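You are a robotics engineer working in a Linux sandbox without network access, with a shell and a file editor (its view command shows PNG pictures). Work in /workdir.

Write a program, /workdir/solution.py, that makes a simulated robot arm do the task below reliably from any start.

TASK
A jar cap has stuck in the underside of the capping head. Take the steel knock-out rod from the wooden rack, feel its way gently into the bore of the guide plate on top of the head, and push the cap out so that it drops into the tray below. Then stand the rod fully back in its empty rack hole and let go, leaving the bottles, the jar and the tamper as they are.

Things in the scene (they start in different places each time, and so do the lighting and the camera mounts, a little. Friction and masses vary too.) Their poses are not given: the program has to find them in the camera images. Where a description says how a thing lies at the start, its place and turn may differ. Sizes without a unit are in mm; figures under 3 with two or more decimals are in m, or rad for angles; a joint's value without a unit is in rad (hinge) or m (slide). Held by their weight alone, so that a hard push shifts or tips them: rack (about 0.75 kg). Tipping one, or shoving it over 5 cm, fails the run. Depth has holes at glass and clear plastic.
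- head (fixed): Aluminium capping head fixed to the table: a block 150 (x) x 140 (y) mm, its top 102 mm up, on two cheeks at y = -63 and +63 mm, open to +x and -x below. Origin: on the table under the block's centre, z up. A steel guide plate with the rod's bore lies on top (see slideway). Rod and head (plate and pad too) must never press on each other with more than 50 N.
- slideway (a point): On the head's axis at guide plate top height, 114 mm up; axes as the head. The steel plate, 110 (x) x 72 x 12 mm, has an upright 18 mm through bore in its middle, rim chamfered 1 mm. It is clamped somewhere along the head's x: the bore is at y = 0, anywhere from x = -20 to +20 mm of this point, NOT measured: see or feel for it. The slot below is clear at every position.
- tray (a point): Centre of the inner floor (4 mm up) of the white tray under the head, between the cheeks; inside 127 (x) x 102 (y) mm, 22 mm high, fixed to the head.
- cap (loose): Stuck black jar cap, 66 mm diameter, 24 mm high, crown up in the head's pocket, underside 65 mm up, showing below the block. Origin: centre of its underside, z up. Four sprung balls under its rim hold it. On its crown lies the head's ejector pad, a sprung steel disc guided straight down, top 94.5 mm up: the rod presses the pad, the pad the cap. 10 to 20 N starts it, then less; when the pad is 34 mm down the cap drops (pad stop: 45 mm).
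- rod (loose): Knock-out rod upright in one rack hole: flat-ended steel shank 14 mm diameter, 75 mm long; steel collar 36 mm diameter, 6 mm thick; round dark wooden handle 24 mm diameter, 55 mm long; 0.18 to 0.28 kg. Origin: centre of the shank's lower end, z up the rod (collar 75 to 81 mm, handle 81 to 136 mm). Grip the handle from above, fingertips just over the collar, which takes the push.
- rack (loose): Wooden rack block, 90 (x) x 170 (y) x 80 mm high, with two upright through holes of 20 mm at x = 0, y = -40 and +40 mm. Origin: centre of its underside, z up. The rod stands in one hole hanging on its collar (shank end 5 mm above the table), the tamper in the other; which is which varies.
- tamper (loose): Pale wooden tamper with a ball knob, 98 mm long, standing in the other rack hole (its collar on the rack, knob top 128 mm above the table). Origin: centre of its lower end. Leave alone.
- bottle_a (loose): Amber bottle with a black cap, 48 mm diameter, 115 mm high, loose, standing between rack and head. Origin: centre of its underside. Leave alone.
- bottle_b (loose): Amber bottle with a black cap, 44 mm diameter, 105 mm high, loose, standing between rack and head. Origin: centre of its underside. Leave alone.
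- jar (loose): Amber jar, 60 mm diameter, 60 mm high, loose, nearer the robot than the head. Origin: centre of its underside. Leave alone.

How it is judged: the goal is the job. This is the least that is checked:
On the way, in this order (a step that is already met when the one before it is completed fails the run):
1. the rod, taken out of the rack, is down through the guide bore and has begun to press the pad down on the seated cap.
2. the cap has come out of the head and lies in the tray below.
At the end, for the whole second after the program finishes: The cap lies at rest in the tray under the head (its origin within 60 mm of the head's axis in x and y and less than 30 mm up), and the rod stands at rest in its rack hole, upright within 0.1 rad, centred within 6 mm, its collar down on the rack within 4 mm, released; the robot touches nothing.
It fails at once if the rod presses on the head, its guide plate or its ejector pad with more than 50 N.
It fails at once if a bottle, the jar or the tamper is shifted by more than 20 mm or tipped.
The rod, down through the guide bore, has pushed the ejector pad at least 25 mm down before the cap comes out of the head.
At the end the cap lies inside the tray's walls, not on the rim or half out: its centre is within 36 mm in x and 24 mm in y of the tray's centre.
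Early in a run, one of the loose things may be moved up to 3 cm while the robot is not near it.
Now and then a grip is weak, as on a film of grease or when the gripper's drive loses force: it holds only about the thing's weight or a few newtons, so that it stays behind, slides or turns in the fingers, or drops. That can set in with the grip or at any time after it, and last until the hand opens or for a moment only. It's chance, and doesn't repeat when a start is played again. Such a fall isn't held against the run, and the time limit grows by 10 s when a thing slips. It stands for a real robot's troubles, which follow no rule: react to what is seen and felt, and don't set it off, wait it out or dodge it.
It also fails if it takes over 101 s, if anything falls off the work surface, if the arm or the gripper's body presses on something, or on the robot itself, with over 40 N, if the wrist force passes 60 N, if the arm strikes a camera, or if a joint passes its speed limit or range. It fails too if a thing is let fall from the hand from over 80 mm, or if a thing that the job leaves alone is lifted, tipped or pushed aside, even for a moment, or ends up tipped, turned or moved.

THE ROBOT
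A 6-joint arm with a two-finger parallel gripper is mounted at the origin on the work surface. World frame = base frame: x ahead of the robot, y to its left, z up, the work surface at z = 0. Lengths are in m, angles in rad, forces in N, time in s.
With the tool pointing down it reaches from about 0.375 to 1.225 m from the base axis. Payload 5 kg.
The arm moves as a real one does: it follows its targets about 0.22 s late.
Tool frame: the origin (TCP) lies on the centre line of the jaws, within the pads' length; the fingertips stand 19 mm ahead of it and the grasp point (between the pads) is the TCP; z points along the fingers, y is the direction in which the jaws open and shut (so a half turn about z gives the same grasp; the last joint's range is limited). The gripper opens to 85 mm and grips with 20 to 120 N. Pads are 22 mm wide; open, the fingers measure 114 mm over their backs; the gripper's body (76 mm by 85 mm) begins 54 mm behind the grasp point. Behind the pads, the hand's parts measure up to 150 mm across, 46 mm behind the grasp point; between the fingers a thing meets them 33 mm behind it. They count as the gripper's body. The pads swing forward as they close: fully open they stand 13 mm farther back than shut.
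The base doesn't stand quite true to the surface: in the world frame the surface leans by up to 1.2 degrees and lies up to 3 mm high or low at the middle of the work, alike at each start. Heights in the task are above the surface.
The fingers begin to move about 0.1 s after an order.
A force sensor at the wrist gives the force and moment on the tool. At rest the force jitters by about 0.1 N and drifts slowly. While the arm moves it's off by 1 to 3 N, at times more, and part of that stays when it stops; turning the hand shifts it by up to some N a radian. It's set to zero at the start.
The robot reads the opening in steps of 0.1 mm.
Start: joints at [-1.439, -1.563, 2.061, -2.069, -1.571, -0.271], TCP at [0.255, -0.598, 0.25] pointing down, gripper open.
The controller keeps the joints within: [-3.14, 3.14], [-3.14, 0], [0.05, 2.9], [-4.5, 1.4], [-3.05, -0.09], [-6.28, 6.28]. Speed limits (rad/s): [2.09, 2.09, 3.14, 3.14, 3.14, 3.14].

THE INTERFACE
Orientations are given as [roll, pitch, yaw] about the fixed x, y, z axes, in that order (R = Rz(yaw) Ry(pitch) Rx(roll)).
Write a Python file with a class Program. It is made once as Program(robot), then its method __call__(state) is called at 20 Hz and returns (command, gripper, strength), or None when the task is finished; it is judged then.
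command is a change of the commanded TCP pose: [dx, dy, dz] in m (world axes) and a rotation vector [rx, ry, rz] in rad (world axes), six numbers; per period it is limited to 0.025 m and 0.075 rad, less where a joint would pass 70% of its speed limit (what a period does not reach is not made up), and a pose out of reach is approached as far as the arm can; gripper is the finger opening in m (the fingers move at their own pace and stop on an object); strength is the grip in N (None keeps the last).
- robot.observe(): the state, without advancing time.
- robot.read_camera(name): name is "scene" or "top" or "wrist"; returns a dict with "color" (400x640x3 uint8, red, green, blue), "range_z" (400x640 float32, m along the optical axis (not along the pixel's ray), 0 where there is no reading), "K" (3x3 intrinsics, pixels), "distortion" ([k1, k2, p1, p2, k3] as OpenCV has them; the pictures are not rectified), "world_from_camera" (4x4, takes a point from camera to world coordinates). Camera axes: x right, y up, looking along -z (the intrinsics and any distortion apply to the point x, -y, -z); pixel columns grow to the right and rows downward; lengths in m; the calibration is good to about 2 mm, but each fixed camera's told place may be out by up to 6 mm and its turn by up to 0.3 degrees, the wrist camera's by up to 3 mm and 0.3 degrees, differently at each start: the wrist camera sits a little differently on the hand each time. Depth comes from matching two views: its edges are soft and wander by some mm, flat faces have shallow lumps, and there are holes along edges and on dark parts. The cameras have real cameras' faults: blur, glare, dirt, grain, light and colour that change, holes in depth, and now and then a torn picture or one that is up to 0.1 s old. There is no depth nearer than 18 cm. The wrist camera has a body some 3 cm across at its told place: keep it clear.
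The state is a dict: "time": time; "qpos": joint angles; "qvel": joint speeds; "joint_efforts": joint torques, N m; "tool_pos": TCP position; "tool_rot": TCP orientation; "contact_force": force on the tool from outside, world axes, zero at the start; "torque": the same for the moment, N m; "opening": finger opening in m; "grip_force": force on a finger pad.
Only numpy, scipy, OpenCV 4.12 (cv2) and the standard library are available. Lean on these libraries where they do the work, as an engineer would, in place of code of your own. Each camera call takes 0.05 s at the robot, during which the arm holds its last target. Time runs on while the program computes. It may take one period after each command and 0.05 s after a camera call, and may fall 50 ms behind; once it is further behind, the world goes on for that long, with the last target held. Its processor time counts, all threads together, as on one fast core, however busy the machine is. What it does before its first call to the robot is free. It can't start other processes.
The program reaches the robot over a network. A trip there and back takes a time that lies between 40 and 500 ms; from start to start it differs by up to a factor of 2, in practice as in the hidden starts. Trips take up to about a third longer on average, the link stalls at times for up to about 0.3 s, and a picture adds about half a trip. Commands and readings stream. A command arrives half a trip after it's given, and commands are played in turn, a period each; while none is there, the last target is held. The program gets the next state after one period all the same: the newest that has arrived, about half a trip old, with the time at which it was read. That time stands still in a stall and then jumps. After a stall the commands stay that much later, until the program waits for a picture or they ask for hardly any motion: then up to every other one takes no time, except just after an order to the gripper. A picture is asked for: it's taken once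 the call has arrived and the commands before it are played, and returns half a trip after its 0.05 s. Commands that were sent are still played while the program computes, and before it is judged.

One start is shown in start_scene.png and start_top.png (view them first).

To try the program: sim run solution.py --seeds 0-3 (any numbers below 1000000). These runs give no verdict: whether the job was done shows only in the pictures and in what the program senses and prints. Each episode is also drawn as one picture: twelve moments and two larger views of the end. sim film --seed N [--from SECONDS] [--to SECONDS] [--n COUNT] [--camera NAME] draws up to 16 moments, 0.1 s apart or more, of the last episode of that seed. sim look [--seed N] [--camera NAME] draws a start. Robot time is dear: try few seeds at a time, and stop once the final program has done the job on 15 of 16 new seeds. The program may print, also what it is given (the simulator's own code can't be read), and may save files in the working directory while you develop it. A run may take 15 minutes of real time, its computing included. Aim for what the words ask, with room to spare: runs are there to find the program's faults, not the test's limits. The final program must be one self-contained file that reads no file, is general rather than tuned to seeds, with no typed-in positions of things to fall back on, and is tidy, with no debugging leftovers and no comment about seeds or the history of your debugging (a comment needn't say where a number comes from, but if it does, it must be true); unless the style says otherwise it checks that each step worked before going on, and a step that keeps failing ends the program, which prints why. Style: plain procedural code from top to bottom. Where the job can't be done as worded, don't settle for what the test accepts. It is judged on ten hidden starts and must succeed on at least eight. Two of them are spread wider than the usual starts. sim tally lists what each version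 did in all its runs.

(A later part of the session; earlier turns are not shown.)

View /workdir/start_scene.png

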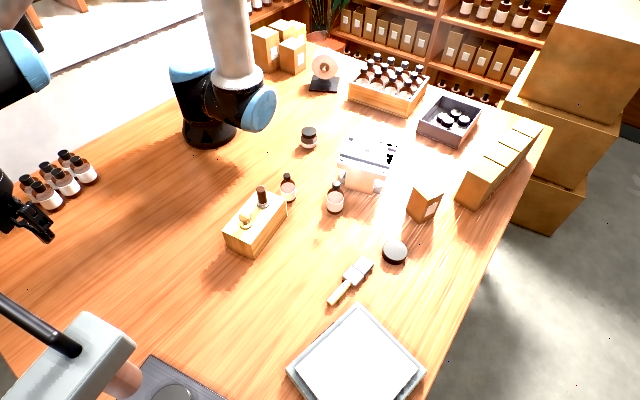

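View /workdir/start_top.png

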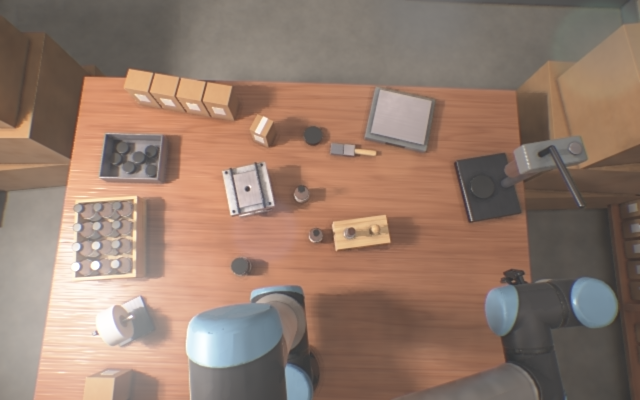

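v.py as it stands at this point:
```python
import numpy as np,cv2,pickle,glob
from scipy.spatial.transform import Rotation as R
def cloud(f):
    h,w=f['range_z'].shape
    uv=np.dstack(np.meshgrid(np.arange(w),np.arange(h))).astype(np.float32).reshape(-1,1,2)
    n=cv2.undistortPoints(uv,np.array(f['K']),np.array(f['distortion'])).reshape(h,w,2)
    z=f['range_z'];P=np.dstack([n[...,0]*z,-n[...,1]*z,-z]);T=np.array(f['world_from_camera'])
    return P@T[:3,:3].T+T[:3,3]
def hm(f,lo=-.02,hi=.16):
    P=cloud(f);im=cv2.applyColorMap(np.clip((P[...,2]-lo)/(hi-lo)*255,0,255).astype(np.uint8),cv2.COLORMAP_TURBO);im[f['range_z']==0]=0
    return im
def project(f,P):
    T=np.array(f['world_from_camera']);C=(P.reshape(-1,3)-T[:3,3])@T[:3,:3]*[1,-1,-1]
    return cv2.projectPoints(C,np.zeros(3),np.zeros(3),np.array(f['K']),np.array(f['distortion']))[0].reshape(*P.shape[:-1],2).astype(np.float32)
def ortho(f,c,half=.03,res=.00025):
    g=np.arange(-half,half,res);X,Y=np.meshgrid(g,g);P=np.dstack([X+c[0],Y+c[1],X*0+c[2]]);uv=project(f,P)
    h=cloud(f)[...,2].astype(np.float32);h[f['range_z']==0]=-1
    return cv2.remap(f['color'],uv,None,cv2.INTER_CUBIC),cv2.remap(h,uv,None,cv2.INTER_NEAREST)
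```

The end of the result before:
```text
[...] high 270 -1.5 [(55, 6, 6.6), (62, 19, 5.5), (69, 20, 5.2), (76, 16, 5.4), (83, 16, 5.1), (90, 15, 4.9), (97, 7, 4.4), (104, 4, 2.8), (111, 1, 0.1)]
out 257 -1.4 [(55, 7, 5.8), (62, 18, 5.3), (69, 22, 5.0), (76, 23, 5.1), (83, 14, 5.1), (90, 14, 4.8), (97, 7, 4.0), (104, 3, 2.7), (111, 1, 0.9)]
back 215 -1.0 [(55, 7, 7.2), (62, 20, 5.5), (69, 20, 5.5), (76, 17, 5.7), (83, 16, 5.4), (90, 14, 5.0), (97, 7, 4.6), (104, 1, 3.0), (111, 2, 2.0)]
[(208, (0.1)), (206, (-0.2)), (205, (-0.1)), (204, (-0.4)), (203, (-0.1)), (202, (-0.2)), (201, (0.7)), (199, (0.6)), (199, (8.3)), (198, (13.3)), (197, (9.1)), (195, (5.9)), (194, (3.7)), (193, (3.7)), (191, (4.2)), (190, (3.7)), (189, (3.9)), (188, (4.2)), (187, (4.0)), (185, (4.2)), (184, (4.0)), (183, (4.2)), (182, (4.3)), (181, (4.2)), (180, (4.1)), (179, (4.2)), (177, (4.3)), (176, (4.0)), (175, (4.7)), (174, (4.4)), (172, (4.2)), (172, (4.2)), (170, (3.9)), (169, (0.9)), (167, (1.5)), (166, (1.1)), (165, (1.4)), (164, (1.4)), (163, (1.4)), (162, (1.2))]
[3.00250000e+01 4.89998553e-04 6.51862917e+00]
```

```bash
cd /workdir; cat > solution.py <<'E'
"""Knock a stuck cap out of the capping head with the rod, and put the rod back in its rack.

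The top camera finds head and rack roughly. The wrist camera looks at the bore from two sides,
which gives the bore, the table plane and the camera's own mounting error. All contacts are made
by feel. Steps that move the robot are generators that yield one command per period.
"""
from types import SimpleNamespace

import cv2
import numpy as np
from scipy.optimize import least_squares
from scipy.spatial.transform import Rotation

cv2.setNumThreads(1)

# The things (m). Heights are above the table.
HEAD_SIZE, HEAD_MEAN_TOP = (0.150, 0.140), 0.109
PLATE_TOP, BORE_RADIUS, PAD_TOP = 0.114, 0.009, 0.0945
RACK_SIZE, RACK_TOP, HOLE_RADIUS = (0.090, 0.170), 0.080, 0.010
SHANK_RADIUS, SHANK_LENGTH, HANDLE_RADIUS, ROD_LENGTH = 0.007, 0.075, 0.012, 0.136
ROD_PARTS = ((0.0, SHANK_LENGTH, SHANK_RADIUS), (SHANK_LENGTH, 0.081, 0.018),
             (0.081, ROD_LENGTH, HANDLE_RADIUS))  # from, to, radius
RACKED_TIP = RACK_TOP - SHANK_LENGTH

# The hand.
PERIOD = 0.05
GRIP_AT = 0.103  # rod tip to TCP, with the fingertips just over the collar
OPEN, SHUT, STRENGTH = 0.046, 0.0, 80.0
EMPTY_OPENING = 0.016
HAND_BOXES = (  # x, y and z ranges in the tool frame: fingers, links, body, camera, wrist
    ((-0.011, 0.011), (0.014, 0.038), (-0.040, 0.019)),
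    ((-0.011, 0.011), (-0.038, -0.014), (-0.040, 0.019)),
    ((-0.020, 0.020), (-0.065, 0.065), (-0.090, -0.035)),
    ((-0.038, 0.038), (-0.043, 0.043), (-0.170, -0.054)),
    ((0.050, 0.095), (-0.030, 0.030), (-0.150, -0.105)),
    ((-0.060, 0.060), (-0.060, 0.060), (-0.350, -0.170)))

# The job.
VIEW_HEIGHT, CARRY_HEIGHT, SEARCH_HEIGHT = 0.225, 0.278, 0.330  # of the TCP
TOUCH_FORCE, PUSH_FORCE = 3.0, 30.0
PUSH_TRAVEL = 0.038  # from the first firm touch: past the cap's release, short of the pad's stop
PROBES = ((0, 0), (0.0035, 0), (-0.0035, 0), (0, 0.003), (0, -0.003), (0.007, 0), (-0.007, 0),
          (0.004, 0.004), (-0.004, -0.004), (0.004, -0.004), (-0.004, 0.004))
MAX_SETBACKS = 5

# Maps of the table, seen from above.
MAP_CORNER, MAP_CELL, MAP_SHAPE = np.array([0.15, -0.70]), 0.005, (190, 280)


class Setback(Exception):
    """A step did not work."""


def unit(vector):
    return vector / np.linalg.norm(vector)


def turn_between(source, target):
    return Rotation.align_vectors([target], [source])[0]


# ---------------------------------------------------------------- geometry of table and pictures

def fit_table(points):
    """Plane z = a x + b y + c of the table, as [a, b, c]."""
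    x, y, z = points.T
    points = points[(abs(z) < 0.03) & (x > 0.25) & (x < 0.9) & (abs(y) < 0.55)][::7]
    if len(points) < 500:
        raise Setback("the table is not in view")
    rows = np.c_[points[:, :2], np.ones(len(points))]
    plane = np.array([0.0, 0.0, np.median(points[:, 2])])
    for tolerance in (0.02, 0.01, 0.006, 0.004):
        near = abs(rows @ plane - points[:, 2]) < tolerance
        plane = np.linalg.lstsq(rows[near], points[near, 2], rcond=None)[0]
    return plane


def normal_of(plane):
    return unit(np.array([-plane[0], -plane[1], 1.0]))


def height_of(plane, points):
    return points[..., 2] - points[..., :2] @ plane[:2] - plane[2]


def at_height(plane, place, height):
    """The point straight above or below a place that is so high over the table."""
    return place + (height - height_of(plane, place)) * normal_of(plane)


def look(job, camera="wrist", count=3):
    """World points per pixel (NaN without a reading), from the median of a few pictures."""
    frames = [job.robot.read_camera(camera) for _ in range(count)]
    depths = np.sort([frame["range_z"] for frame in frames], axis=0)
    middle = np.minimum((count + (depths == 0).sum(axis=0)) // 2, count - 1)
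    depth = np.take_along_axis(depths, middle[None], axis=0)[0]
    matrix, distortion = np.array(frames[-1]["K"]), np.array(frames[-1]["distortion"])
    if camera not in job.rays:
        x, y = cv2.initInverseRectificationMap(matrix, distortion, None, np.eye(3),
                                               depth.shape[::-1], cv2.CV_32FC1)
        job.rays[camera] = np.dstack([x, -y, -np.ones_like(x)])
    pose = np.array(frames[-1]["world_from_camera"])
    if camera == "wrist":
        pose = pose @ job.mount_fix
    local = job.rays[camera] * np.where(depth > 0, depth, np.nan)[..., None]
    cloud = local @ pose[:3, :3].T + pose[:3, 3]
    return SimpleNamespace(cloud=cloud, points=cloud[depth > 0], pose=pose,
                           matrix=matrix, distortion=distortion)


def heights_along_rays(view, plane, centre, reach, step):
    """A level grid about a point, and the height that the camera sees through each node."""
    offsets = np.arange(-reach, reach + step / 2, step)
    dx, dy = np.meshgrid(offsets, offsets, indexing="ij")
    grid = centre + np.dstack([dx, dy, plane[0] * dx + plane[1] * dy])
    local = (grid.reshape(-1, 3) - view.pose[:3, 3]) @ view.pose[:3, :3] * [1, -1, -1]
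    pixels = cv2.projectPoints(local, np.zeros(3), np.zeros(3), view.matrix, view.distortion)[0]
    pixels = pixels.reshape(*dx.shape, 2).astype(np.float32)
    heights = height_of(plane, view.cloud).astype(np.float32)
    return grid, cv2.remap(heights, pixels, None, cv2.INTER_NEAREST, borderValue=np.nan)


def cells_of(points):
    cells = np.floor((points[:, :2] - MAP_CORNER) / MAP_CELL).astype(int)
    return tuple(np.clip(cells, 0, np.array(MAP_SHAPE) - 1).T)


def height_map(plane, points):
    """The greatest height seen in each cell, -1 where nothing was seen."""
    heights = np.full(MAP_SHAPE, -1.0)
    np.maximum.at(heights, cells_of(points), height_of(plane, points))
    return heights


def obstacles(heights):
    """A height map with a margin, in which unseen cells (glass) are as high as their neighbours."""
    filled = np.where(heights > -1, heights, cv2.dilate(heights, np.ones((7, 7), np.uint8)))
    return cv2.dilate(np.where(filled > 0.012, filled, 0.0), np.ones((3, 3), np.uint8))


# ---------------------------------------------------------------- finding things

def find_block(heights, size, top, tolerance, name):
    """Place and yaw of the free-standing rectangle of this size and height."""
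    heights = cv2.medianBlur(heights.astype(np.float32), 3)
    level = (abs(heights - top) < tolerance).astype(np.float32)
    raised = (heights > top - tolerance - 0.01).astype(np.float32)
    x, y = np.mgrid[-26:27, -26:27] * MAP_CELL
    matches = []
    for yaw in np.radians(np.arange(-90, 90, 4)):
        outside = np.maximum(abs(x * np.cos(yaw) + y * np.sin(yaw)) - size[0] / 2,
                             abs(y * np.cos(yaw) - x * np.sin(yaw)) - size[1] / 2)
        face, border = outside < 0, (outside > 0.003) & (outside < 0.02)
        scores = (cv2.filter2D(level, -1, face / face.sum())
                  - cv2.filter2D(raised, -1, border / border.sum()))
        matches.append((scores.max(), np.unravel_index(scores.argmax(), MAP_SHAPE), yaw))
    score, cell, yaw = max(matches)
    if score < 0.5:
        raise Setback(f"the {name} is not to be seen")
    return np.append(MAP_CORNER + (np.array(cell) + 0.5) * MAP_CELL, top), yaw


def find_disc(view, plane, guess, reach, radius, is_hole):
    """Centre of a round hole in, or a round top at, the level of the guess; None if absent."""
    step = 0.001
    grid, heights = heights_along_rays(view, plane, guess, reach + radius + 0.008, step)
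    drop = height_of(plane, guess) - heights
    solid, sunk = abs(drop) < 0.006, drop > 0.006
    inner, outer = (sunk, solid) if is_hole else (solid, sunk)
    span = round(radius / step) + 7
    distance = np.hypot(*np.mgrid[-span:span + 1, -span:span + 1]) * step
    disc, ring = distance < radius, (distance > radius + 0.002) & (distance < radius + 0.007)
    scores = np.minimum(cv2.filter2D(inner.astype(np.float32), -1, disc / disc.sum()), 0.9) * \
        cv2.filter2D(outer.astype(np.float32), -1, ring / ring.sum())
    scores[np.linalg.norm(grid - guess, axis=2) > reach] = 0
    if scores.max() < 0.4:
        return None
    centre = grid[np.unravel_index(scores.argmax(), scores.shape)]

    near = np.linalg.norm(grid - centre, axis=2) < radius + 0.007
    level = np.median(heights[near & solid])
    sight = centre - view.pose[:3, 3]
    centre = centre + sight * (level - height_of(plane, centre)) / sight[2]
    grid, heights = heights_along_rays(view, plane, centre, radius + 0.006, step / 2)
    unread = np.isnan(heights).astype(np.uint8)
    solid = cv2.inpaint((heights > level - 0.0025).astype(np.uint8) * 255, unread, 2,
                        cv2.INPAINT_NS) > 127
    inner = (solid != is_hole) & (np.linalg.norm(grid - centre, axis=2) < radius + 0.005)
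    if not 0.65 < inner.sum() * (step / 2) ** 2 / (np.pi * radius ** 2) < 1.5:
        return None
    return grid[inner].mean(axis=0)


def distance_to_rod(points, tip, axis):
    along = (points - tip) @ axis
    across = np.linalg.norm(points - tip - along[:, None] * axis, axis=1)
    distances = []
    for start, end, radius in ROD_PARTS:
        excess = np.array([across - radius, np.maximum(start - along, along - end)])
        distances.append(np.linalg.norm(excess.clip(min=0), axis=0)
                         + excess.max(axis=0).clip(max=0))
    return np.min(distances, axis=0)


def fit_rod(points, tip, axis):
    """Refine a guessed rod pose; returns the share of the points it explains, tip and axis."""
    sideways = np.linalg.svd(axis[None])[2][1:]

    def pose(x):
        turned = unit(axis + x[3:] @ sideways / 0.05)
        return tip + GRIP_AT * (axis - turned) + x[:3], turned

    fit = least_squares(lambda x: distance_to_rod(points, *pose(x)), np.zeros(5),
                        loss="soft_l1", f_scale=0.002, max_nfev=25)
    fit = least_squares(lambda x: distance_to_rod(points, *pose(x)), fit.x,
                        loss="cauchy", f_scale=0.0007, max_nfev=25)
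    return np.mean(abs(fit.fun) < 0.0015), *pose(fit.x)


def find_stray_rod(job, view):
    """The rod's pose among the things that were not there before; None if it is not in view."""
    before = obstacles(job.heights)
    rise = height_of(job.plane, view.points) - before[cells_of(view.points)]
    new = view.points[(rise > 0.007) & (job.heights > -1)[cells_of(view.points)]]
    occupied = np.zeros(MAP_SHAPE, np.uint8)
    occupied[cells_of(new)] = 1
    count, labels = cv2.connectedComponents(occupied)
    labels = labels[cells_of(new)]
    fits = []
    for label in np.argsort(-np.bincount(labels, minlength=count))[:4]:
        points = new[labels == label]
        if len(points) < 200:
            break
        points = points[::len(points) // 400 + 1]
        centre, top = points.mean(axis=0), points[points[:, 2] > points[:, 2].max() - 0.008]
        long_axis = np.linalg.svd(points - centre, full_matrices=False)[2][0]
        guesses = [(centre - 0.085 * axis - 0.007 * job.up, axis) for axis in (long_axis, -long_axis)]
        guesses.append((top.mean(axis=0) - ROD_LENGTH * job.up, job.up))
        fits += [fit_rod(points, *guess) for guess in guesses]
    fits = [fit for fit in fits if fit[0] > 0.55 and height_of(job.plane, fit[1]) > -0.005]
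    if not fits:
        return None
    _, tip, axis = max(fits, key=lambda fit: fit[0])
    return SimpleNamespace(tip=tip, axis=axis, racked=False)


def check_hold(job, view):
    """Find the shank under the hand and update the hold if the rod has slid or turned."""
    hold = job.hold
    if not hold.from_above:
        return
    points = job.rot.inv().apply(view.points[::1] - job.pos)
    points = points[(abs(points[:, 1]) < 0.005) & (abs(points[:, 0]) < 0.07)
                    & (points[:, 2] > 0.05) & (points[:, 2] < 0.156)]
    angles = np.radians(np.arange(-15, 30, 0.25))[:, None]
    along = points[:, 0] * np.sin(angles) + points[:, 2] * np.cos(angles)
    across = points[:, 0] * np.cos(angles) - points[:, 2] * np.sin(angles)
    misfit = abs(np.hypot(across.clip(min=0), points[:, 1]) - SHANK_RADIUS) + (across < 0)
    best = np.exp(-(misfit / 0.001) ** 2).sum(axis=1).argmax()
    on_shank = misfit[best] < 0.0012
    if on_shank.sum() < 30:
        hold.slipped = True
        return
    axis = -np.array([np.sin(angles[best, 0]), 0.0, np.cos(angles[best, 0])])
    tip = -axis * (np.percentile(along[best, on_shank], 90) + 0.008)
    if abs(tip[0] - hold.tip[0]) > 0.003 or abs(tip[2] - hold.tip[2]) > 0.006:
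        print(f"the rod has slipped in the fingers by {np.round((tip - hold.tip) * 1000)} mm")
        hold.tip, hold.axis, hold.slipped = tip, axis, True


def hand_is_clear(job, heights, position, rotation):
    """Whether arm and hand have room in this pose, and on the way to it along the fingers."""
    if np.linalg.norm((position - rotation.apply([0, 0, 0.3]))[:2]) < 0.33:
        return False
    for box in HAND_BOXES:
        nodes = np.meshgrid(*[np.linspace(low, high, 2 + int((high - low) / 0.012))
                              for low, high in box])
        points = position + rotation.apply(np.reshape(nodes, (3, -1)).T)
        if np.any(height_of(job.plane, points) < heights[cells_of(points)]):
            return False
    return True


# ---------------------------------------------------------------- moving

def command(job, position, rotation):
    """Send one period's target."""
    change = np.r_[position - job.pos, (rotation * job.rot.inv()).as_rotvec()]
    job.pos, job.rot = position, rotation
    yield change, job.opening, STRENGTH
    if job.hold and job.state["opening"] < EMPTY_OPENING:
        job.hold = None
        raise Setback("the rod has left the fingers")


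def wait(job, seconds):
    """Hold still; returns the mean force."""
    forces = []
    for _ in range(round(seconds / PERIOD)):
        yield from command(job, job.pos, job.rot)
        forces.append(job.state["contact_force"])
    return np.mean(forces, axis=0)


def settle(job):
    """Wait for the arm to arrive. If it stops short, take its pose as the target and say so."""
    start = job.state["time"]
    while True:
        yield from command(job, job.pos, job.rot)
        rotation = Rotation.from_euler("xyz", job.state["tool_rot"])
        error = max(np.linalg.norm(job.state["tool_pos"] - job.pos),
                    0.2 * (rotation * job.rot.inv()).magnitude())
        if error < 0.0006:
            return True
        if job.state["time"] - start > 1.8:
            if error > 0.003:
                job.pos, job.rot = np.array(job.state["tool_pos"]), rotation
            return error <= 0.003


def heading(rotation):
    jaws = rotation.apply([0, 1, 0])
    return np.arctan2(jaws[1], jaws[0])


def glide(job, position, rotation, speed):
    """Send a smooth straight move; stops and backs off if the hand meets something."""
    start, first = job.pos, job.rot
    spin = (heading(rotation) - heading(first) + np.pi) % (2 * np.pi) - np.pi
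    if abs(job.state["qpos"][5] - spin) > 4.8:
        spin -= np.sign(spin) * 2 * np.pi
    tilt = (Rotation.from_euler("z", -spin) * rotation * first.inv()).as_rotvec()
    distance, angle = np.linalg.norm(position - start), abs(spin) + 1.6 * np.linalg.norm(tilt)
    duration = max(np.pi / 2 * max(distance / speed, angle / 1.45), 2.0 * np.sqrt(distance))
    rest = np.array(job.state["contact_force"])
    for share in np.sin(np.linspace(0, np.pi / 2, 2 + int(duration / PERIOD))[1:]) ** 2:
        yield from command(job, start + share * (position - start),
                           Rotation.from_euler("z", share * spin)
                           * Rotation.from_rotvec(share * tilt) * first)
        if np.linalg.norm(job.state["contact_force"] - rest) > 20 + 8 * angle:
            yield from back_off(job)
            raise Setback("the hand met something")


def move(job, position, rotation=None, speed=0.4):
    rotation = job.rot if rotation is None else rotation
    for _ in range(2):
        yield from glide(job, position, rotation, speed)
        if (yield from settle(job)):
            return
    raise Setback("the arm does not reach its target")


def back_off(job):
    """Take the target back to where the arm was last seen."""
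    target = np.array(job.state["tool_pos"])
    while np.linalg.norm(target - job.pos) > 1e-6:
        step = target - job.pos
        yield from command(job, job.pos + step * min(1, 0.005 / np.linalg.norm(step)), job.rot)


def rise(job):
    if height_of(job.plane, job.pos) < CARRY_HEIGHT - 0.005:
        yield from move(job, at_height(job.plane, job.pos, CARRY_HEIGHT), speed=0.15)


def tip_height(job, position):
    return height_of(job.plane, position + job.rot.apply(job.hold.tip))


def feel_down(job, floor, rest, limit, lead, trace=None):
    """Lower the rod's tip to a height. Returns None, or the height and force of what stopped it.

    The target stays within a short lead of the measured position, which bounds the force however
    late the readings are, and gives way to forces from the side.
    """
    for _ in range(round(20 / PERIOD)):
        force = job.state["contact_force"] - rest
        push = force @ job.up
        side = force - push * job.up
        seen, sent = tip_height(job, job.state["tool_pos"]), tip_height(job, job.pos)
        if trace is not None:
            trace.append((seen, push))
        if push > limit:
            yield from back_off(job)
            return SimpleNamespace(height=seen, push=push, side=side)
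        sag = max(push, 0) / 20000
        if seen < floor + 0.0005 + 2 * sag:
            return None
        step = np.clip(min(sent - floor, sent - seen + lead + sag), 0, lead / 7)
        excess = max(np.linalg.norm(side) - 1.5 - 0.25 * abs(push), 0)
        give = unit(side) * min(excess, 10) * 0.0002 * PERIOD if excess else 0
        yield from command(job, job.pos - step * job.up + give, job.rot)
    raise Setback("the rod does not go down")


def open_hand(job):
    job.hold, job.opening = None, OPEN
    for _ in range(60):
        if job.state["opening"] > OPEN - 0.004:
            return
        yield from wait(job, PERIOD)
    raise Setback("the hand does not open")


def close_on_rod(job, tip, axis):
    job.opening = SHUT
    for _ in range(60):
        if job.state["opening"] < 2 * HANDLE_RADIUS + 0.002:
            break
        yield from wait(job, PERIOD)
    yield from wait(job, 0.3)
    if not EMPTY_OPENING < job.state["opening"] < 2 * HANDLE_RADIUS + 0.003:
        raise Setback("the fingers did not close on the handle")
    tip, axis = job.rot.inv().apply([tip - job.pos, axis]) * [1, 0, 1]
    job.hold = SimpleNamespace(tip=tip, axis=unit(axis), slipped=False, from_above=axis[2] < -0.99)


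# ---------------------------------------------------------------- the steps of the job

def hand_down(up, yaw):
    return turn_between([0, 0, 1], up) * Rotation.from_euler("xyz", [np.pi, 0, yaw])


def view_bore(job, head, rotation):
    """One wrist camera's measurement of the bore and the table."""
    for shift in (0.0, 0.015, -0.015):
        yield from move(job, at_height(job.plane, head + shift * np.array([1, 1, 0]), VIEW_HEIGHT),
                        rotation, speed=0.5)
        view = look(job)
        plane = fit_table(view.points)
        bore = find_disc(view, plane, at_height(plane, head, PLATE_TOP), 0.042, BORE_RADIUS, True)
        if bore is not None:
            return view, plane, bore
    raise Setback("the bore is not to be seen")


def survey(job):
    """Find the rack, the bore and the table, and calibrate the wrist camera."""
    view = look(job, "top", 2)
    job.plane = fit_table(view.points)
    job.heights = height_map(job.plane, view.points)
    head, _ = find_block(job.heights, HEAD_SIZE, HEAD_MEAN_TOP, 0.016, "head")
    job.rack, rack_yaw = find_block(job.heights, RACK_SIZE, RACK_TOP, 0.011, "rack")

    # The camera's errors turn with the hand, so they cancel between views half a turn apart.
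    up = normal_of(job.plane)
    _, plane_a, bore_a = yield from view_bore(job, head, hand_down(up, rack_yaw - np.pi / 2))
    view, plane_b, bore_b = yield from view_bore(job, bore_a, hand_down(up, rack_yaw + np.pi / 2))
    if np.linalg.norm(bore_a - bore_b) > 0.015:
        raise Setback("the two views of the bore disagree")
    job.plane, job.bore = (plane_a + plane_b) / 2, (bore_a + bore_b) / 2
    job.up = normal_of(job.plane)
    job.upright = hand_down(job.up, rack_yaw + np.pi / 2)
    fix = np.eye(4)
    fix[:3, :3] = turn_between(normal_of(plane_b), job.up).as_matrix()
    fix[:3, 3] = job.bore - fix[:3, :3] @ bore_b
    job.mount_fix = np.linalg.inv(view.pose) @ fix @ view.pose
    job.heights = np.maximum(job.heights, height_map(plane_b, view.points))


def find_racked_rod(job):
    """The rod standing on its collar in the rack, or None."""
    top = at_height(job.plane, job.rack if job.hole is None else job.hole, RACKED_TIP + ROD_LENGTH)
    for reach in (0.095, 0.02) if job.hole is None else (0.03,):
        for shift in (0.0, 0.012):
            yield from move(job, at_height(job.plane, top + [shift, 0, 0], VIEW_HEIGHT), job.upright)
            view = look(job)
            seen = find_disc(view, job.plane, top, reach, HANDLE_RADIUS, False)
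            if seen is not None:
                break
        else:
            return None
        top = seen
    if job.hole is None:
        job.heights = np.maximum(job.heights, height_map(job.plane, view.points))
    job.hole = at_height(job.plane, top, RACK_TOP)
    return SimpleNamespace(tip=top - ROD_LENGTH * job.up, axis=job.up, racked=True)


def find_rod(job):
    """Look for the rod in the rack if the hand let go of it there, else wherever it has fallen."""
    start = job.pos
    if job.hole is None or np.linalg.norm((start - job.hole)[:2]) < 0.04:
        rod = yield from find_racked_rod(job)
        if rod:
            return rod
    if job.hole is None:
        raise Setback("the rod is not in the rack")
    for shift in ((0, 0), (0, -0.16), (0, 0.16), (0.12, 0), (-0.08, 0)):
        yield from move(job, at_height(job.plane, start + [*shift, 0], SEARCH_HEIGHT), job.upright)
        rod = find_stray_rod(job, look(job))
        if rod:
            handle = rod.tip + GRIP_AT * rod.axis
            height = max(height_of(job.plane, handle) + 0.13, 0.2)
            yield from move(job, at_height(job.plane, handle, height))
            return find_stray_rod(job, look(job)) or rod
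    rod = yield from find_racked_rod(job)
    if rod is None:
        raise Setback("the rod is nowhere to be seen")
    return rod


def plan_grip(job, rod):
    """Grip a standing rod from above, and a lying one with the hand leaning towards its handle."""
    handle = rod.tip + GRIP_AT * rod.axis
    if rod.axis @ job.up > np.cos(0.5):
        return handle, turn_between(job.up, rod.axis) * job.upright
    yaw = np.arctan2(-rod.axis[1], -rod.axis[0])
    for lean in np.radians([30, 15]):
        rotation = hand_down(job.up, yaw) * Rotation.from_euler("y", lean)
        position = handle + 0.006 * rod.axis - rotation.apply([0, 0, 0.004])
        if hand_is_clear(job, obstacles(job.heights), position, rotation):
            return position, rotation
    raise Setback("the rod lies where the hand cannot get at it")


def take_rod(job, rod):
    position, rotation = plan_grip(job, rod)
    approach = position - rotation.apply([0, 0, 0.07 if rod.racked else 0.11])
    if not rod.racked:
        yield from move(job, at_height(job.plane, approach, max(
            height_of(job.plane, approach), 0.2)), rotation)
    yield from glide(job, approach, rotation, 0.2)
    yield from move(job, position, rotation, speed=0.1)
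    yield from close_on_rod(job, rod.tip, rod.axis)
    if job.hold.from_above and not rod.racked:
        yield from move(job, job.pos + 0.07 * rod.axis, speed=0.1)
    yield from rise(job)
    if job.hold.from_above:
        yield from move(job, job.pos, job.upright)
        check_hold(job, look(job, count=2))


def hover(job, hole):
    """Carry the rod over a hole, hanging upright, and see how it sits in the hand."""
    for _ in range(2):
        rotation = job.upright * turn_between(job.hold.axis, [0, 0, -1])
        position = at_height(job.plane, hole - rotation.apply(job.hold.tip), CARRY_HEIGHT)
        tip = job.hold.tip
        yield from move(job, position, rotation, speed=0.3)
        view = look(job, count=2)
        check_hold(job, view)
        if job.hold.tip is tip:
            break
    return view


def enter(job, hole, inner_floor):
    """Feel the rod's tip into a hole and down to a height inside it.

    Returns the resting force, and the contact inside the hole if there was one.
    """
    top = height_of(job.plane, hole)
    margin = 0.003 if job.hold.from_above and not job.hold.slipped else 0.008
    axes = job.upright.as_matrix().T[:2]
    for probe in PROBES:
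        place = hole + np.array(probe) @ axes
        for _ in range(3):
            yield from move(job, place + margin * job.up - job.rot.apply(job.hold.tip), speed=0.1)
            rest = yield from wait(job, 0.25)
            contact = yield from feel_down(job, top - margin, rest, TOUCH_FORCE, 0.0014)
            contact = contact or (yield from feel_down(job, inner_floor, rest, TOUCH_FORCE, 0.0025))
            if contact is None or contact.height < top - margin - 0.003:
                return rest, contact
            print(f"the rod touched the rim {(contact.height - top) * 1000:.1f} mm from the top")
            yield from glide(job, job.pos + (top + margin - contact.height) * job.up, job.rot, 0.05)
            if np.linalg.norm(contact.side) < 0.5 * contact.push:
                break
            place = place + 0.0015 * unit(contact.side)
        if job.hold.from_above and probe == PROBES[0]:
            tip = job.hold.tip
            yield from rise(job)
            check_hold(job, look(job, count=2))
            if job.hold.tip is not tip:
                raise Setback("the rod slipped on its way into the hole")
    raise Setback("the rod does not find the hole")


def push_cap_out(job):
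    yield from hover(job, job.bore)
    rest, contact = yield from enter(job, job.bore, PAD_TOP - 0.009)
    start = contact.height if contact else PAD_TOP
    if contact and (job.hold.slipped or start > PAD_TOP + 0.002):
        print("taking a fresh grip while the rod stands on the pad")
        tip = at_height(job.plane, job.pos + job.rot.apply(job.hold.tip), PAD_TOP - 0.0015)
        yield from open_hand(job)
        yield from move(job, tip + GRIP_AT * job.up, job.upright, speed=0.05)
        rest = (yield from wait(job, 0.25)) - 2.3 * job.up  # less a rod's weight
        yield from close_on_rod(job, tip, job.up)
        start = PAD_TOP - 0.002

    trace = []
    contact = yield from feel_down(job, start - PUSH_TRAVEL, rest, PUSH_FORCE, 0.0024, trace)
    if contact:
        raise Setback("the rod jams in the head")
    left = ((yield from wait(job, 0.3)) - rest) @ job.up
    heights, pushes = np.array(trace).T
    sliding = np.median(pushes[(heights < start - 0.012) & (heights > start - 0.026)])
    print(f"push: {pushes.max():.1f} N to start, {sliding:.1f} N on the way, {left:.1f} N left")
    if left > sliding - 1.0:
        # The cap was not felt to let go, so make sure by going on to the pad's stop.
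        floor = start - PUSH_TRAVEL - 0.02
        if not (yield from feel_down(job, floor, rest, max(left, sliding) + 5, 0.0012)):
            raise Setback("the cap was not felt to come out")
    job.cap_out = True
    yield from rise(job)


def hover_leaning(job):
    """Bring a rod that is gripped aslant upright over the rack, the hand on a free side."""
    heights = obstacles(job.heights)
    x, y = (MAP_CORNER + (np.dstack(np.indices(MAP_SHAPE)) + 0.5) * MAP_CELL - job.hole[:2]).T
    heights[np.hypot(x, y).T < 0.04] = RACK_TOP
    lean = turn_between(job.hold.axis, [0, 0, -1])
    rotations = [hand_down(job.up, yaw) * lean for yaw in np.radians(np.arange(0, 360, 15))]
    for rotation in sorted(rotations, key=lambda option: (option * job.rot.inv()).magnitude()):
        seated = job.hole - SHANK_LENGTH * job.up - rotation.apply(job.hold.tip)
        if hand_is_clear(job, heights, seated, rotation):
            yield from move(job, at_height(job.plane, seated, CARRY_HEIGHT), rotation, speed=0.25)
            return
    raise Setback("there is no room for the hand at the rack")


def stand_in_rack(job):
    if job.hold.from_above:
        view = yield from hover(job, job.hole)
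        hole = find_disc(view, job.plane, job.hole, 0.012, HOLE_RADIUS, True)
        job.hole = job.hole if hole is None else hole
    else:
        yield from hover_leaning(job)
    rest, contact = yield from enter(job, job.hole, RACK_TOP - 0.012)
    for floor, lead in ((RACKED_TIP + 0.03, 0.008), (RACKED_TIP + 0.005, 0.0025),
                        (RACKED_TIP - 0.012, 0.0014)):
        contact = contact or (yield from feel_down(job, floor, rest, TOUCH_FORCE + 0.5, lead))
    if contact is None or contact.height > RACKED_TIP + 0.05:
        raise Setback("the collar did not come down on the rack")
    yield from open_hand(job)
    yield from glide(job, at_height(job.plane, job.pos - job.rot.apply([0, 0, 0.05]),
                                    height_of(job.plane, job.pos) + 0.05 * -job.rot.apply(
                                        [0, 0, 1])[2]), job.rot, 0.15)
    yield from move(job, at_height(job.plane, job.pos, VIEW_HEIGHT), speed=0.2)


def run(job):
    """Do the steps that are left, going round again after a slip or a setback."""
    for _ in range(MAX_SETBACKS + 2):
        try:
            if job.bore is None:
                yield from survey(job)
            if job.hold is None:
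                yield from open_hand(job)
                rod = yield from find_rod(job)
                if rod.racked and job.cap_out:
                    print("done: the cap is out and the rod stands in the rack")
                    return
                yield from take_rod(job, rod)
            if not job.cap_out and job.hold.from_above and not job.hold.slipped:
                yield from push_cap_out(job)
            yield from stand_in_rack(job)
        except Setback as setback:
            print(f"setback at {job.state['time']:.1f} s: {setback}")
            yield from recover(job)
    print("giving up: too many setbacks")


def recover(job):
    """Get the hand clear after a setback, with the rod if it still holds it."""
    for _ in range(2):
        try:
            if job.hold is None:
                yield from open_hand(job)
            if job.bore is not None:
                yield from rise(job)
            return
        except Setback as setback:
            print(f"setback while backing away: {setback}")


class Program:
    def __init__(self, robot):
        self.job = SimpleNamespace(robot=robot, state=None, pos=None, rot=None, opening=OPEN,
                                   rays={}, mount_fix=np.eye(4), bore=None, hole=None, hold=None,
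                                   cap_out=False)
        self.steps = run(self.job)

    def __call__(self, state):
        job = self.job
        job.state = state
        if job.pos is None:
            job.pos = np.array(state["tool_pos"])
            job.rot = Rotation.from_euler("xyz", state["tool_rot"])
        return next(self.steps, None)
E
cat > off.py <<'E'
import solution as S,pickle,glob,numpy as np,time
from types import SimpleNamespace as N
from scipy.spatial.transform import Rotation as R
import v
class Rb:
    def read_camera(s,n): return s.f
for p in sorted(glob.glob('d/x*')):
    F,L=pickle.load(open(p,'rb'));job=S.Program(Rb()).job
    for f in F:
        job.robot.f=f;t=time.time();tag=f['tag']
        if tag=='scene':continue
        w=S.look(job,'top' if tag=='top' else 'wrist');job.pos=f['st']['tool_pos'];job.rot=R.from_euler('xyz',f['st']['tool_rot'])
        if tag in('top','head'):pl=S.fit_table(w.points);print('err',np.nanmax(abs(w.cloud-v.cloud(f))))
        if tag=='top':
            H=S.height_map(pl,w.points);r=(S.find_block(H,S.HEAD_SIZE,.109,.016,'h'),S.find_block(H,S.RACK_SIZE,.08,.011,'r'))
        elif tag=='head': r=S.find_disc(w,pl,S.at_height(pl,job.pos,.114),.042,.009,True)
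        elif tag in('rack','rod','end'): r=S.find_disc(w,pl,S.at_height(pl,job.pos,.141),.095 if tag=='rack' else .02,.012,False)
        elif tag in('lifted','back'):
            r=S.find_disc(w,pl,S.at_height(pl,job.pos,.08),.012,.01,True)
            job.hold=N(from_above=True,tip=np.zeros(3),slipped=False);S.check_hold(job,w);r=r,job.hold.tip
        else: continue
        print(tag,r,round(time.time()-t,2))
E
python3 off.py
```

```text
err 0.0
top ((array([0.5625, 0.2725, 0.109 ]), np.float64(0.3839724354387525)), (array([ 0.4975, -0.1975,  0.08  ]), np.float64(0.03490658503988659))) 0.89
err 0.0
head [0.55947916 0.26206441 0.11692166] 0.13
err 0.0
head [0.55428677 0.26029553 0.11680399] 0.07
rack [ 0.49491927 -0.24849143  0.13946797] 0.06
rod [ 0.4957615  -0.24848112  0.13927728] 0.04
the rod has slipped in the fingers by [ -1.   0. 102.] mm
lifted (array([ 0.49563175, -0.24786261,  0.07834222]), array([-0.00089179,  0.        ,  0.10218923])) 0.04
the rod has slipped in the fingers by [ -0.   0. 100.] mm
back (array([ 0.49569661, -0.24790458,  0.07828498]), array([-0.00043701,  0.        ,  0.10015458])) 0.04
end [ 0.49581761 -0.24827594  0.13932236] 0.04
err 0.0
top ((array([0.6475, 0.0575, 0.109 ]), np.float64(-0.3839724354387525)), (array([ 0.5325, -0.1125,  0.08  ]), np.float64(-0.3141592653589793))) 0.82
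err 0.0
head [0.65209257 0.05450063 0.11577197] 0.12
err 0.0
head [0.65166577 0.05230507 0.11580075] 0.07
rack [ 0.53997354 -0.07724946  0.14170182] 0.05
rod [ 0.54016582 -0.07648491  0.14167493] 0.03
the rod has slipped in the fingers by [ -2.   0. 103.] mm
lifted (array([ 0.53977956, -0.07650715,  0.08051694]), array([-0.00225347,  0.        ,  0.10327527])) 0.04
the rod has slipped in the fingers by [ -2.   0. 104.] mm
back (array([ 0.5394723 , -0.07631424,  0.08059483]), array([-0.00180968,  0.        ,  0.10367639])) 0.04
end [ 0.5400032  -0.07665735  0.1416833 ] 0.03
```

```bash
cd /workdir; python3 - <<'E'
s=open('solution.py').read()
a=s.index("    yield from glide(job, at_height(job.plane, job.pos - job.rot.apply([0, 0, 0.05]),");b=s.index("    yield from move(job, at_height(job.plane, job.pos, VIEW_HEIGHT), speed=0.2)")
s=s[:a]+"    yield from glide(job, job.pos - job.rot.apply([0, 0, 0.06]), job.rot, 0.15)\n"+s[b:]
s=s.replace("view.points[::1]","view.points")
open('solution.py','w').write(s)
E
cat > wrap.txt <<'E'

import pickle as _pk, os as _os
_P=Program
def _trace(name):
    g=globals()[name]
    def w(job,*a,**k):
        t=job.state['time'];job.phase=name;job.t0=t
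        r=yield from g(job,*a,**k)
        print('  [%s %.1f-%.1f]'%(name,t,job.state['time']), ('' if name!='find_rod' else (r.tip.round(4),r.axis.round(3),r.racked)) if name!='enter' else (r[1] and round(r[1].height,4)));return r
    globals()[name]=w
for _n in('survey','find_rod','take_rod','hover','enter','push_cap_out','stand_in_rack'):_trace(_n)
_fb=find_block
_Y=[]
def find_block(*a):
    r=_fb(*a);_Y.append(r);return r
class _Rb:
    def __init__(s,r):s.r=r;s.fr=[]
    def read_camera(s,n):
        f=s.r.read_camera(n);s.fr.append(dict(f,name=n,st=s.job.state,fix=s.job.mount_fix));return f
class Program(_P):
    def __init__(s,robot):
        s.rb=_Rb(robot);_P.__init__(s,s.rb);s.rb.job=s.job;s.log=[];s.steps=s.all();s.inj=None;s.job.phase='';s.done=False
    def all(s):
        job=s.job
        try:
            yield from run(job)
            print('END %.1f'%job.state['time'],'fix',(job.mount_fix[:3,3]*1e3).round(1))
            s.done=True;s.dump()
            h,y=_Y[0];y=(y+np.pi/4)%(np.pi/2)-np.pi/4;d=np.array([np.cos(y),np.sin(y),0])
            if job.hold is None:
                yield from move(job,h*[1,1,0]+.2*d+[0,0,.22],hand_down(job.up,y)*Rotation.from_euler('y',-.75),speed=.6)
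                f=s.rb.read_camera('wrist');cv2.imwrite('d/tray_%s.png'%s.id,f['color'][...,::-1])
        finally: s.dump()
    def dump(s):
        s.id='%d_%d'%tuple(abs(s.job.bore[:2])*1e3) if s.job.bore is not None else 'none';print('id',s.id)
        _pk.dump((s.rb.fr,s.log,{k:v for k,v in vars(s.job).items() if k not in('robot','rays','hold')}),open('d/r_%s.pk'%s.id,'wb'))
    def __call__(s,st):
        c=_P.__call__(s,st);s.log.append((st,s.job.pos,s.job.phase,bool(s.job.hold)))
        if c is not None and INJECT: c=INJECT(s,st,c)
        return c
INJECT=None
E
cat solution.py wrap.txt > dev.py; time sim run dev.py --seeds 2-5
```

```text
seed 2: ran (64.51 s, 0.58 s of it while the program computed)
  peaks (forces smoothed over 0.04 s; joint_speed as a share of its limit): {'wrist_N': 10.97, 'joint_speed': 0.46}
  printed:
      [survey 0.0-8.7] 
      [find_rod 8.7-13.2] (array([ 0.5825, -0.2308,  0.0034]), array([-0.002, -0.009,  1.   ]), True)
      [take_rod 13.2-19.3] 
      [hover 19.3-21.9] 
      [enter 21.9-29.5] 0.0924
    push: 13.6 N to start, 4.4 N on the way, 1.3 N left
      [push_cap_out 19.3-39.4] 
      [hover 39.4-41.5] 
      [enter 41.5-47.7] None
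      [stand_in_rack 39.4-58.3] 
      [find_rod 58.3-58.4] (array([ 0.583 , -0.2317,  0.0034]), array([-0.002, -0.009,  1.   ]), True)
    done: the cap is out and the rod stands in the rack
    END 58.4 fix [0.6 1.8 0.5]
    id 476_27
    id 476_27
seed 3: ran (60.25 s, 0.65 s of it while the program computed)
  peaks (forces smoothed over 0.04 s; joint_speed as a share of its limit): {'wrist_N': 12.56, 'joint_speed': 0.46}
  printed:
      [survey 0.0-8.4] 
      [find_rod 8.4-12.6] (array([ 0.5484, -0.3251,  0.0037]), array([-0.002, -0.009,  1.   ]), True)
      [take_rod 12.6-18.3] 
      [hover 18.3-21.3] 
      [enter 21.3-28.0] 0.0931
    push: 13.1 N to start, 4.1 N on the way, 1.4 N left
      [push_cap_out 18.3-36.5] 
      [hover 36.5-39.2] 
      [enter 39.2-45.0] None
      [stand_in_rack 36.5-54.5] 
      [find_rod 54.5-54.5] (array([ 0.5489, -0.3254,  0.0037]), array([-0.002, -0.009,  1.   ]), True)
    done: the cap is out and the rod stands in the rack
    END 54.5 fix [ 0.3 -0.6 -0.1]
    id 558_66
    id 558_66
seed 4: ran (67.1 s, 0.57 s of it while the program computed)
  peaks (forces smoothed over 0.04 s; joint_speed as a share of its limit): {'wrist_N': 12.02, 'joint_speed': 0.45}
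  printed:
      [survey 0.0-8.8] 
      [find_rod 8.8-13.3] (array([ 0.5547, -0.2807,  0.0006]), array([-0.002, -0.009,  1.   ]), True)
      [take_rod 13.3-19.3] 
      [hover 19.3-22.2] 
      [enter 22.2-29.4] 0.0927
    push: 12.3 N to start, 4.0 N on the way, 1.3 N left
      [push_cap_out 19.3-39.0] 
      [hover 39.0-41.4] 
      [enter 41.4-47.4] None
      [stand_in_rack 39.0-58.1] 
      [find_rod 58.1-58.2] (array([ 0.5546, -0.2813,  0.0007]), array([-0.002, -0.009,  1.   ]), True)
    done: the cap is out and the rod stands in the rack
    END 58.2 fix [ 0.3 -1.1 -0.3]
    id 657_38
    id 657_38
seed 5: ran (61.91 s, 0.66 s of it while the program computed)
  peaks (forces smoothed over 0.04 s; joint_speed as a share of its limit): {'wrist_N': 14.09, 'joint_speed': 0.48}
  printed:
      [survey 0.0-8.5] 
      [find_rod 8.5-12.4] (array([ 0.4683, -0.0891,  0.0029]), array([-0.002, -0.009,  1.   ]), True)
      [take_rod 12.4-18.0] 
      [hover 18.0-20.2] 
      [enter 20.2-26.9] 0.093
    push: 14.8 N to start, 5.2 N on the way, 1.7 N left
      [push_cap_out 18.0-35.4] 
      [hover 35.4-37.2] 
      [enter 37.2-43.1] None
      [stand_in_rack 35.4-52.6] 
      [find_rod 52.6-52.7] (array([ 0.4691, -0.0896,  0.003 ]), array([-0.002, -0.009,  1.   ]), True)
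    done: the cap is out and the rod stands in the rack
    END 52.7 fix [ 0.1 -2.3 -0.7]
    id 568_125
    id 568_125
seed 2 drawn, picture: /workdir/pics/film_13_2.png
seed 3 drawn, picture: /workdir/pics/film_13_3.png
seed 4 drawn, picture: /workdir/pics/film_13_4.png
seed 5 drawn, picture: /workdir/pics/film_13_5.png
4 run

real	1m58.265s
user	0m0.027s
sys	0m0.012s
```

```bash
cd /workdir; cat > tr.py <<'E'
import cv2,glob,os,sys,numpy as np
F=sorted(glob.glob('d/tray_*'),key=os.path.getmtime)[-int(sys.argv[1]):]
I=[cv2.putText(cv2.resize(cv2.imread(f)[60:300,170:470],None,fx=1.5,fy=1.5),f[7:],(5,20),0,.7,(0,255,0),2) for f in F]
while len(I)%4:I.append(I[0]*0)
cv2.imwrite('m.png',np.vstack([np.hstack(I[i:i+4]) for i in range(0,len(I),4)]))
E
python3 tr.py 4
```

View /workdir/m.png

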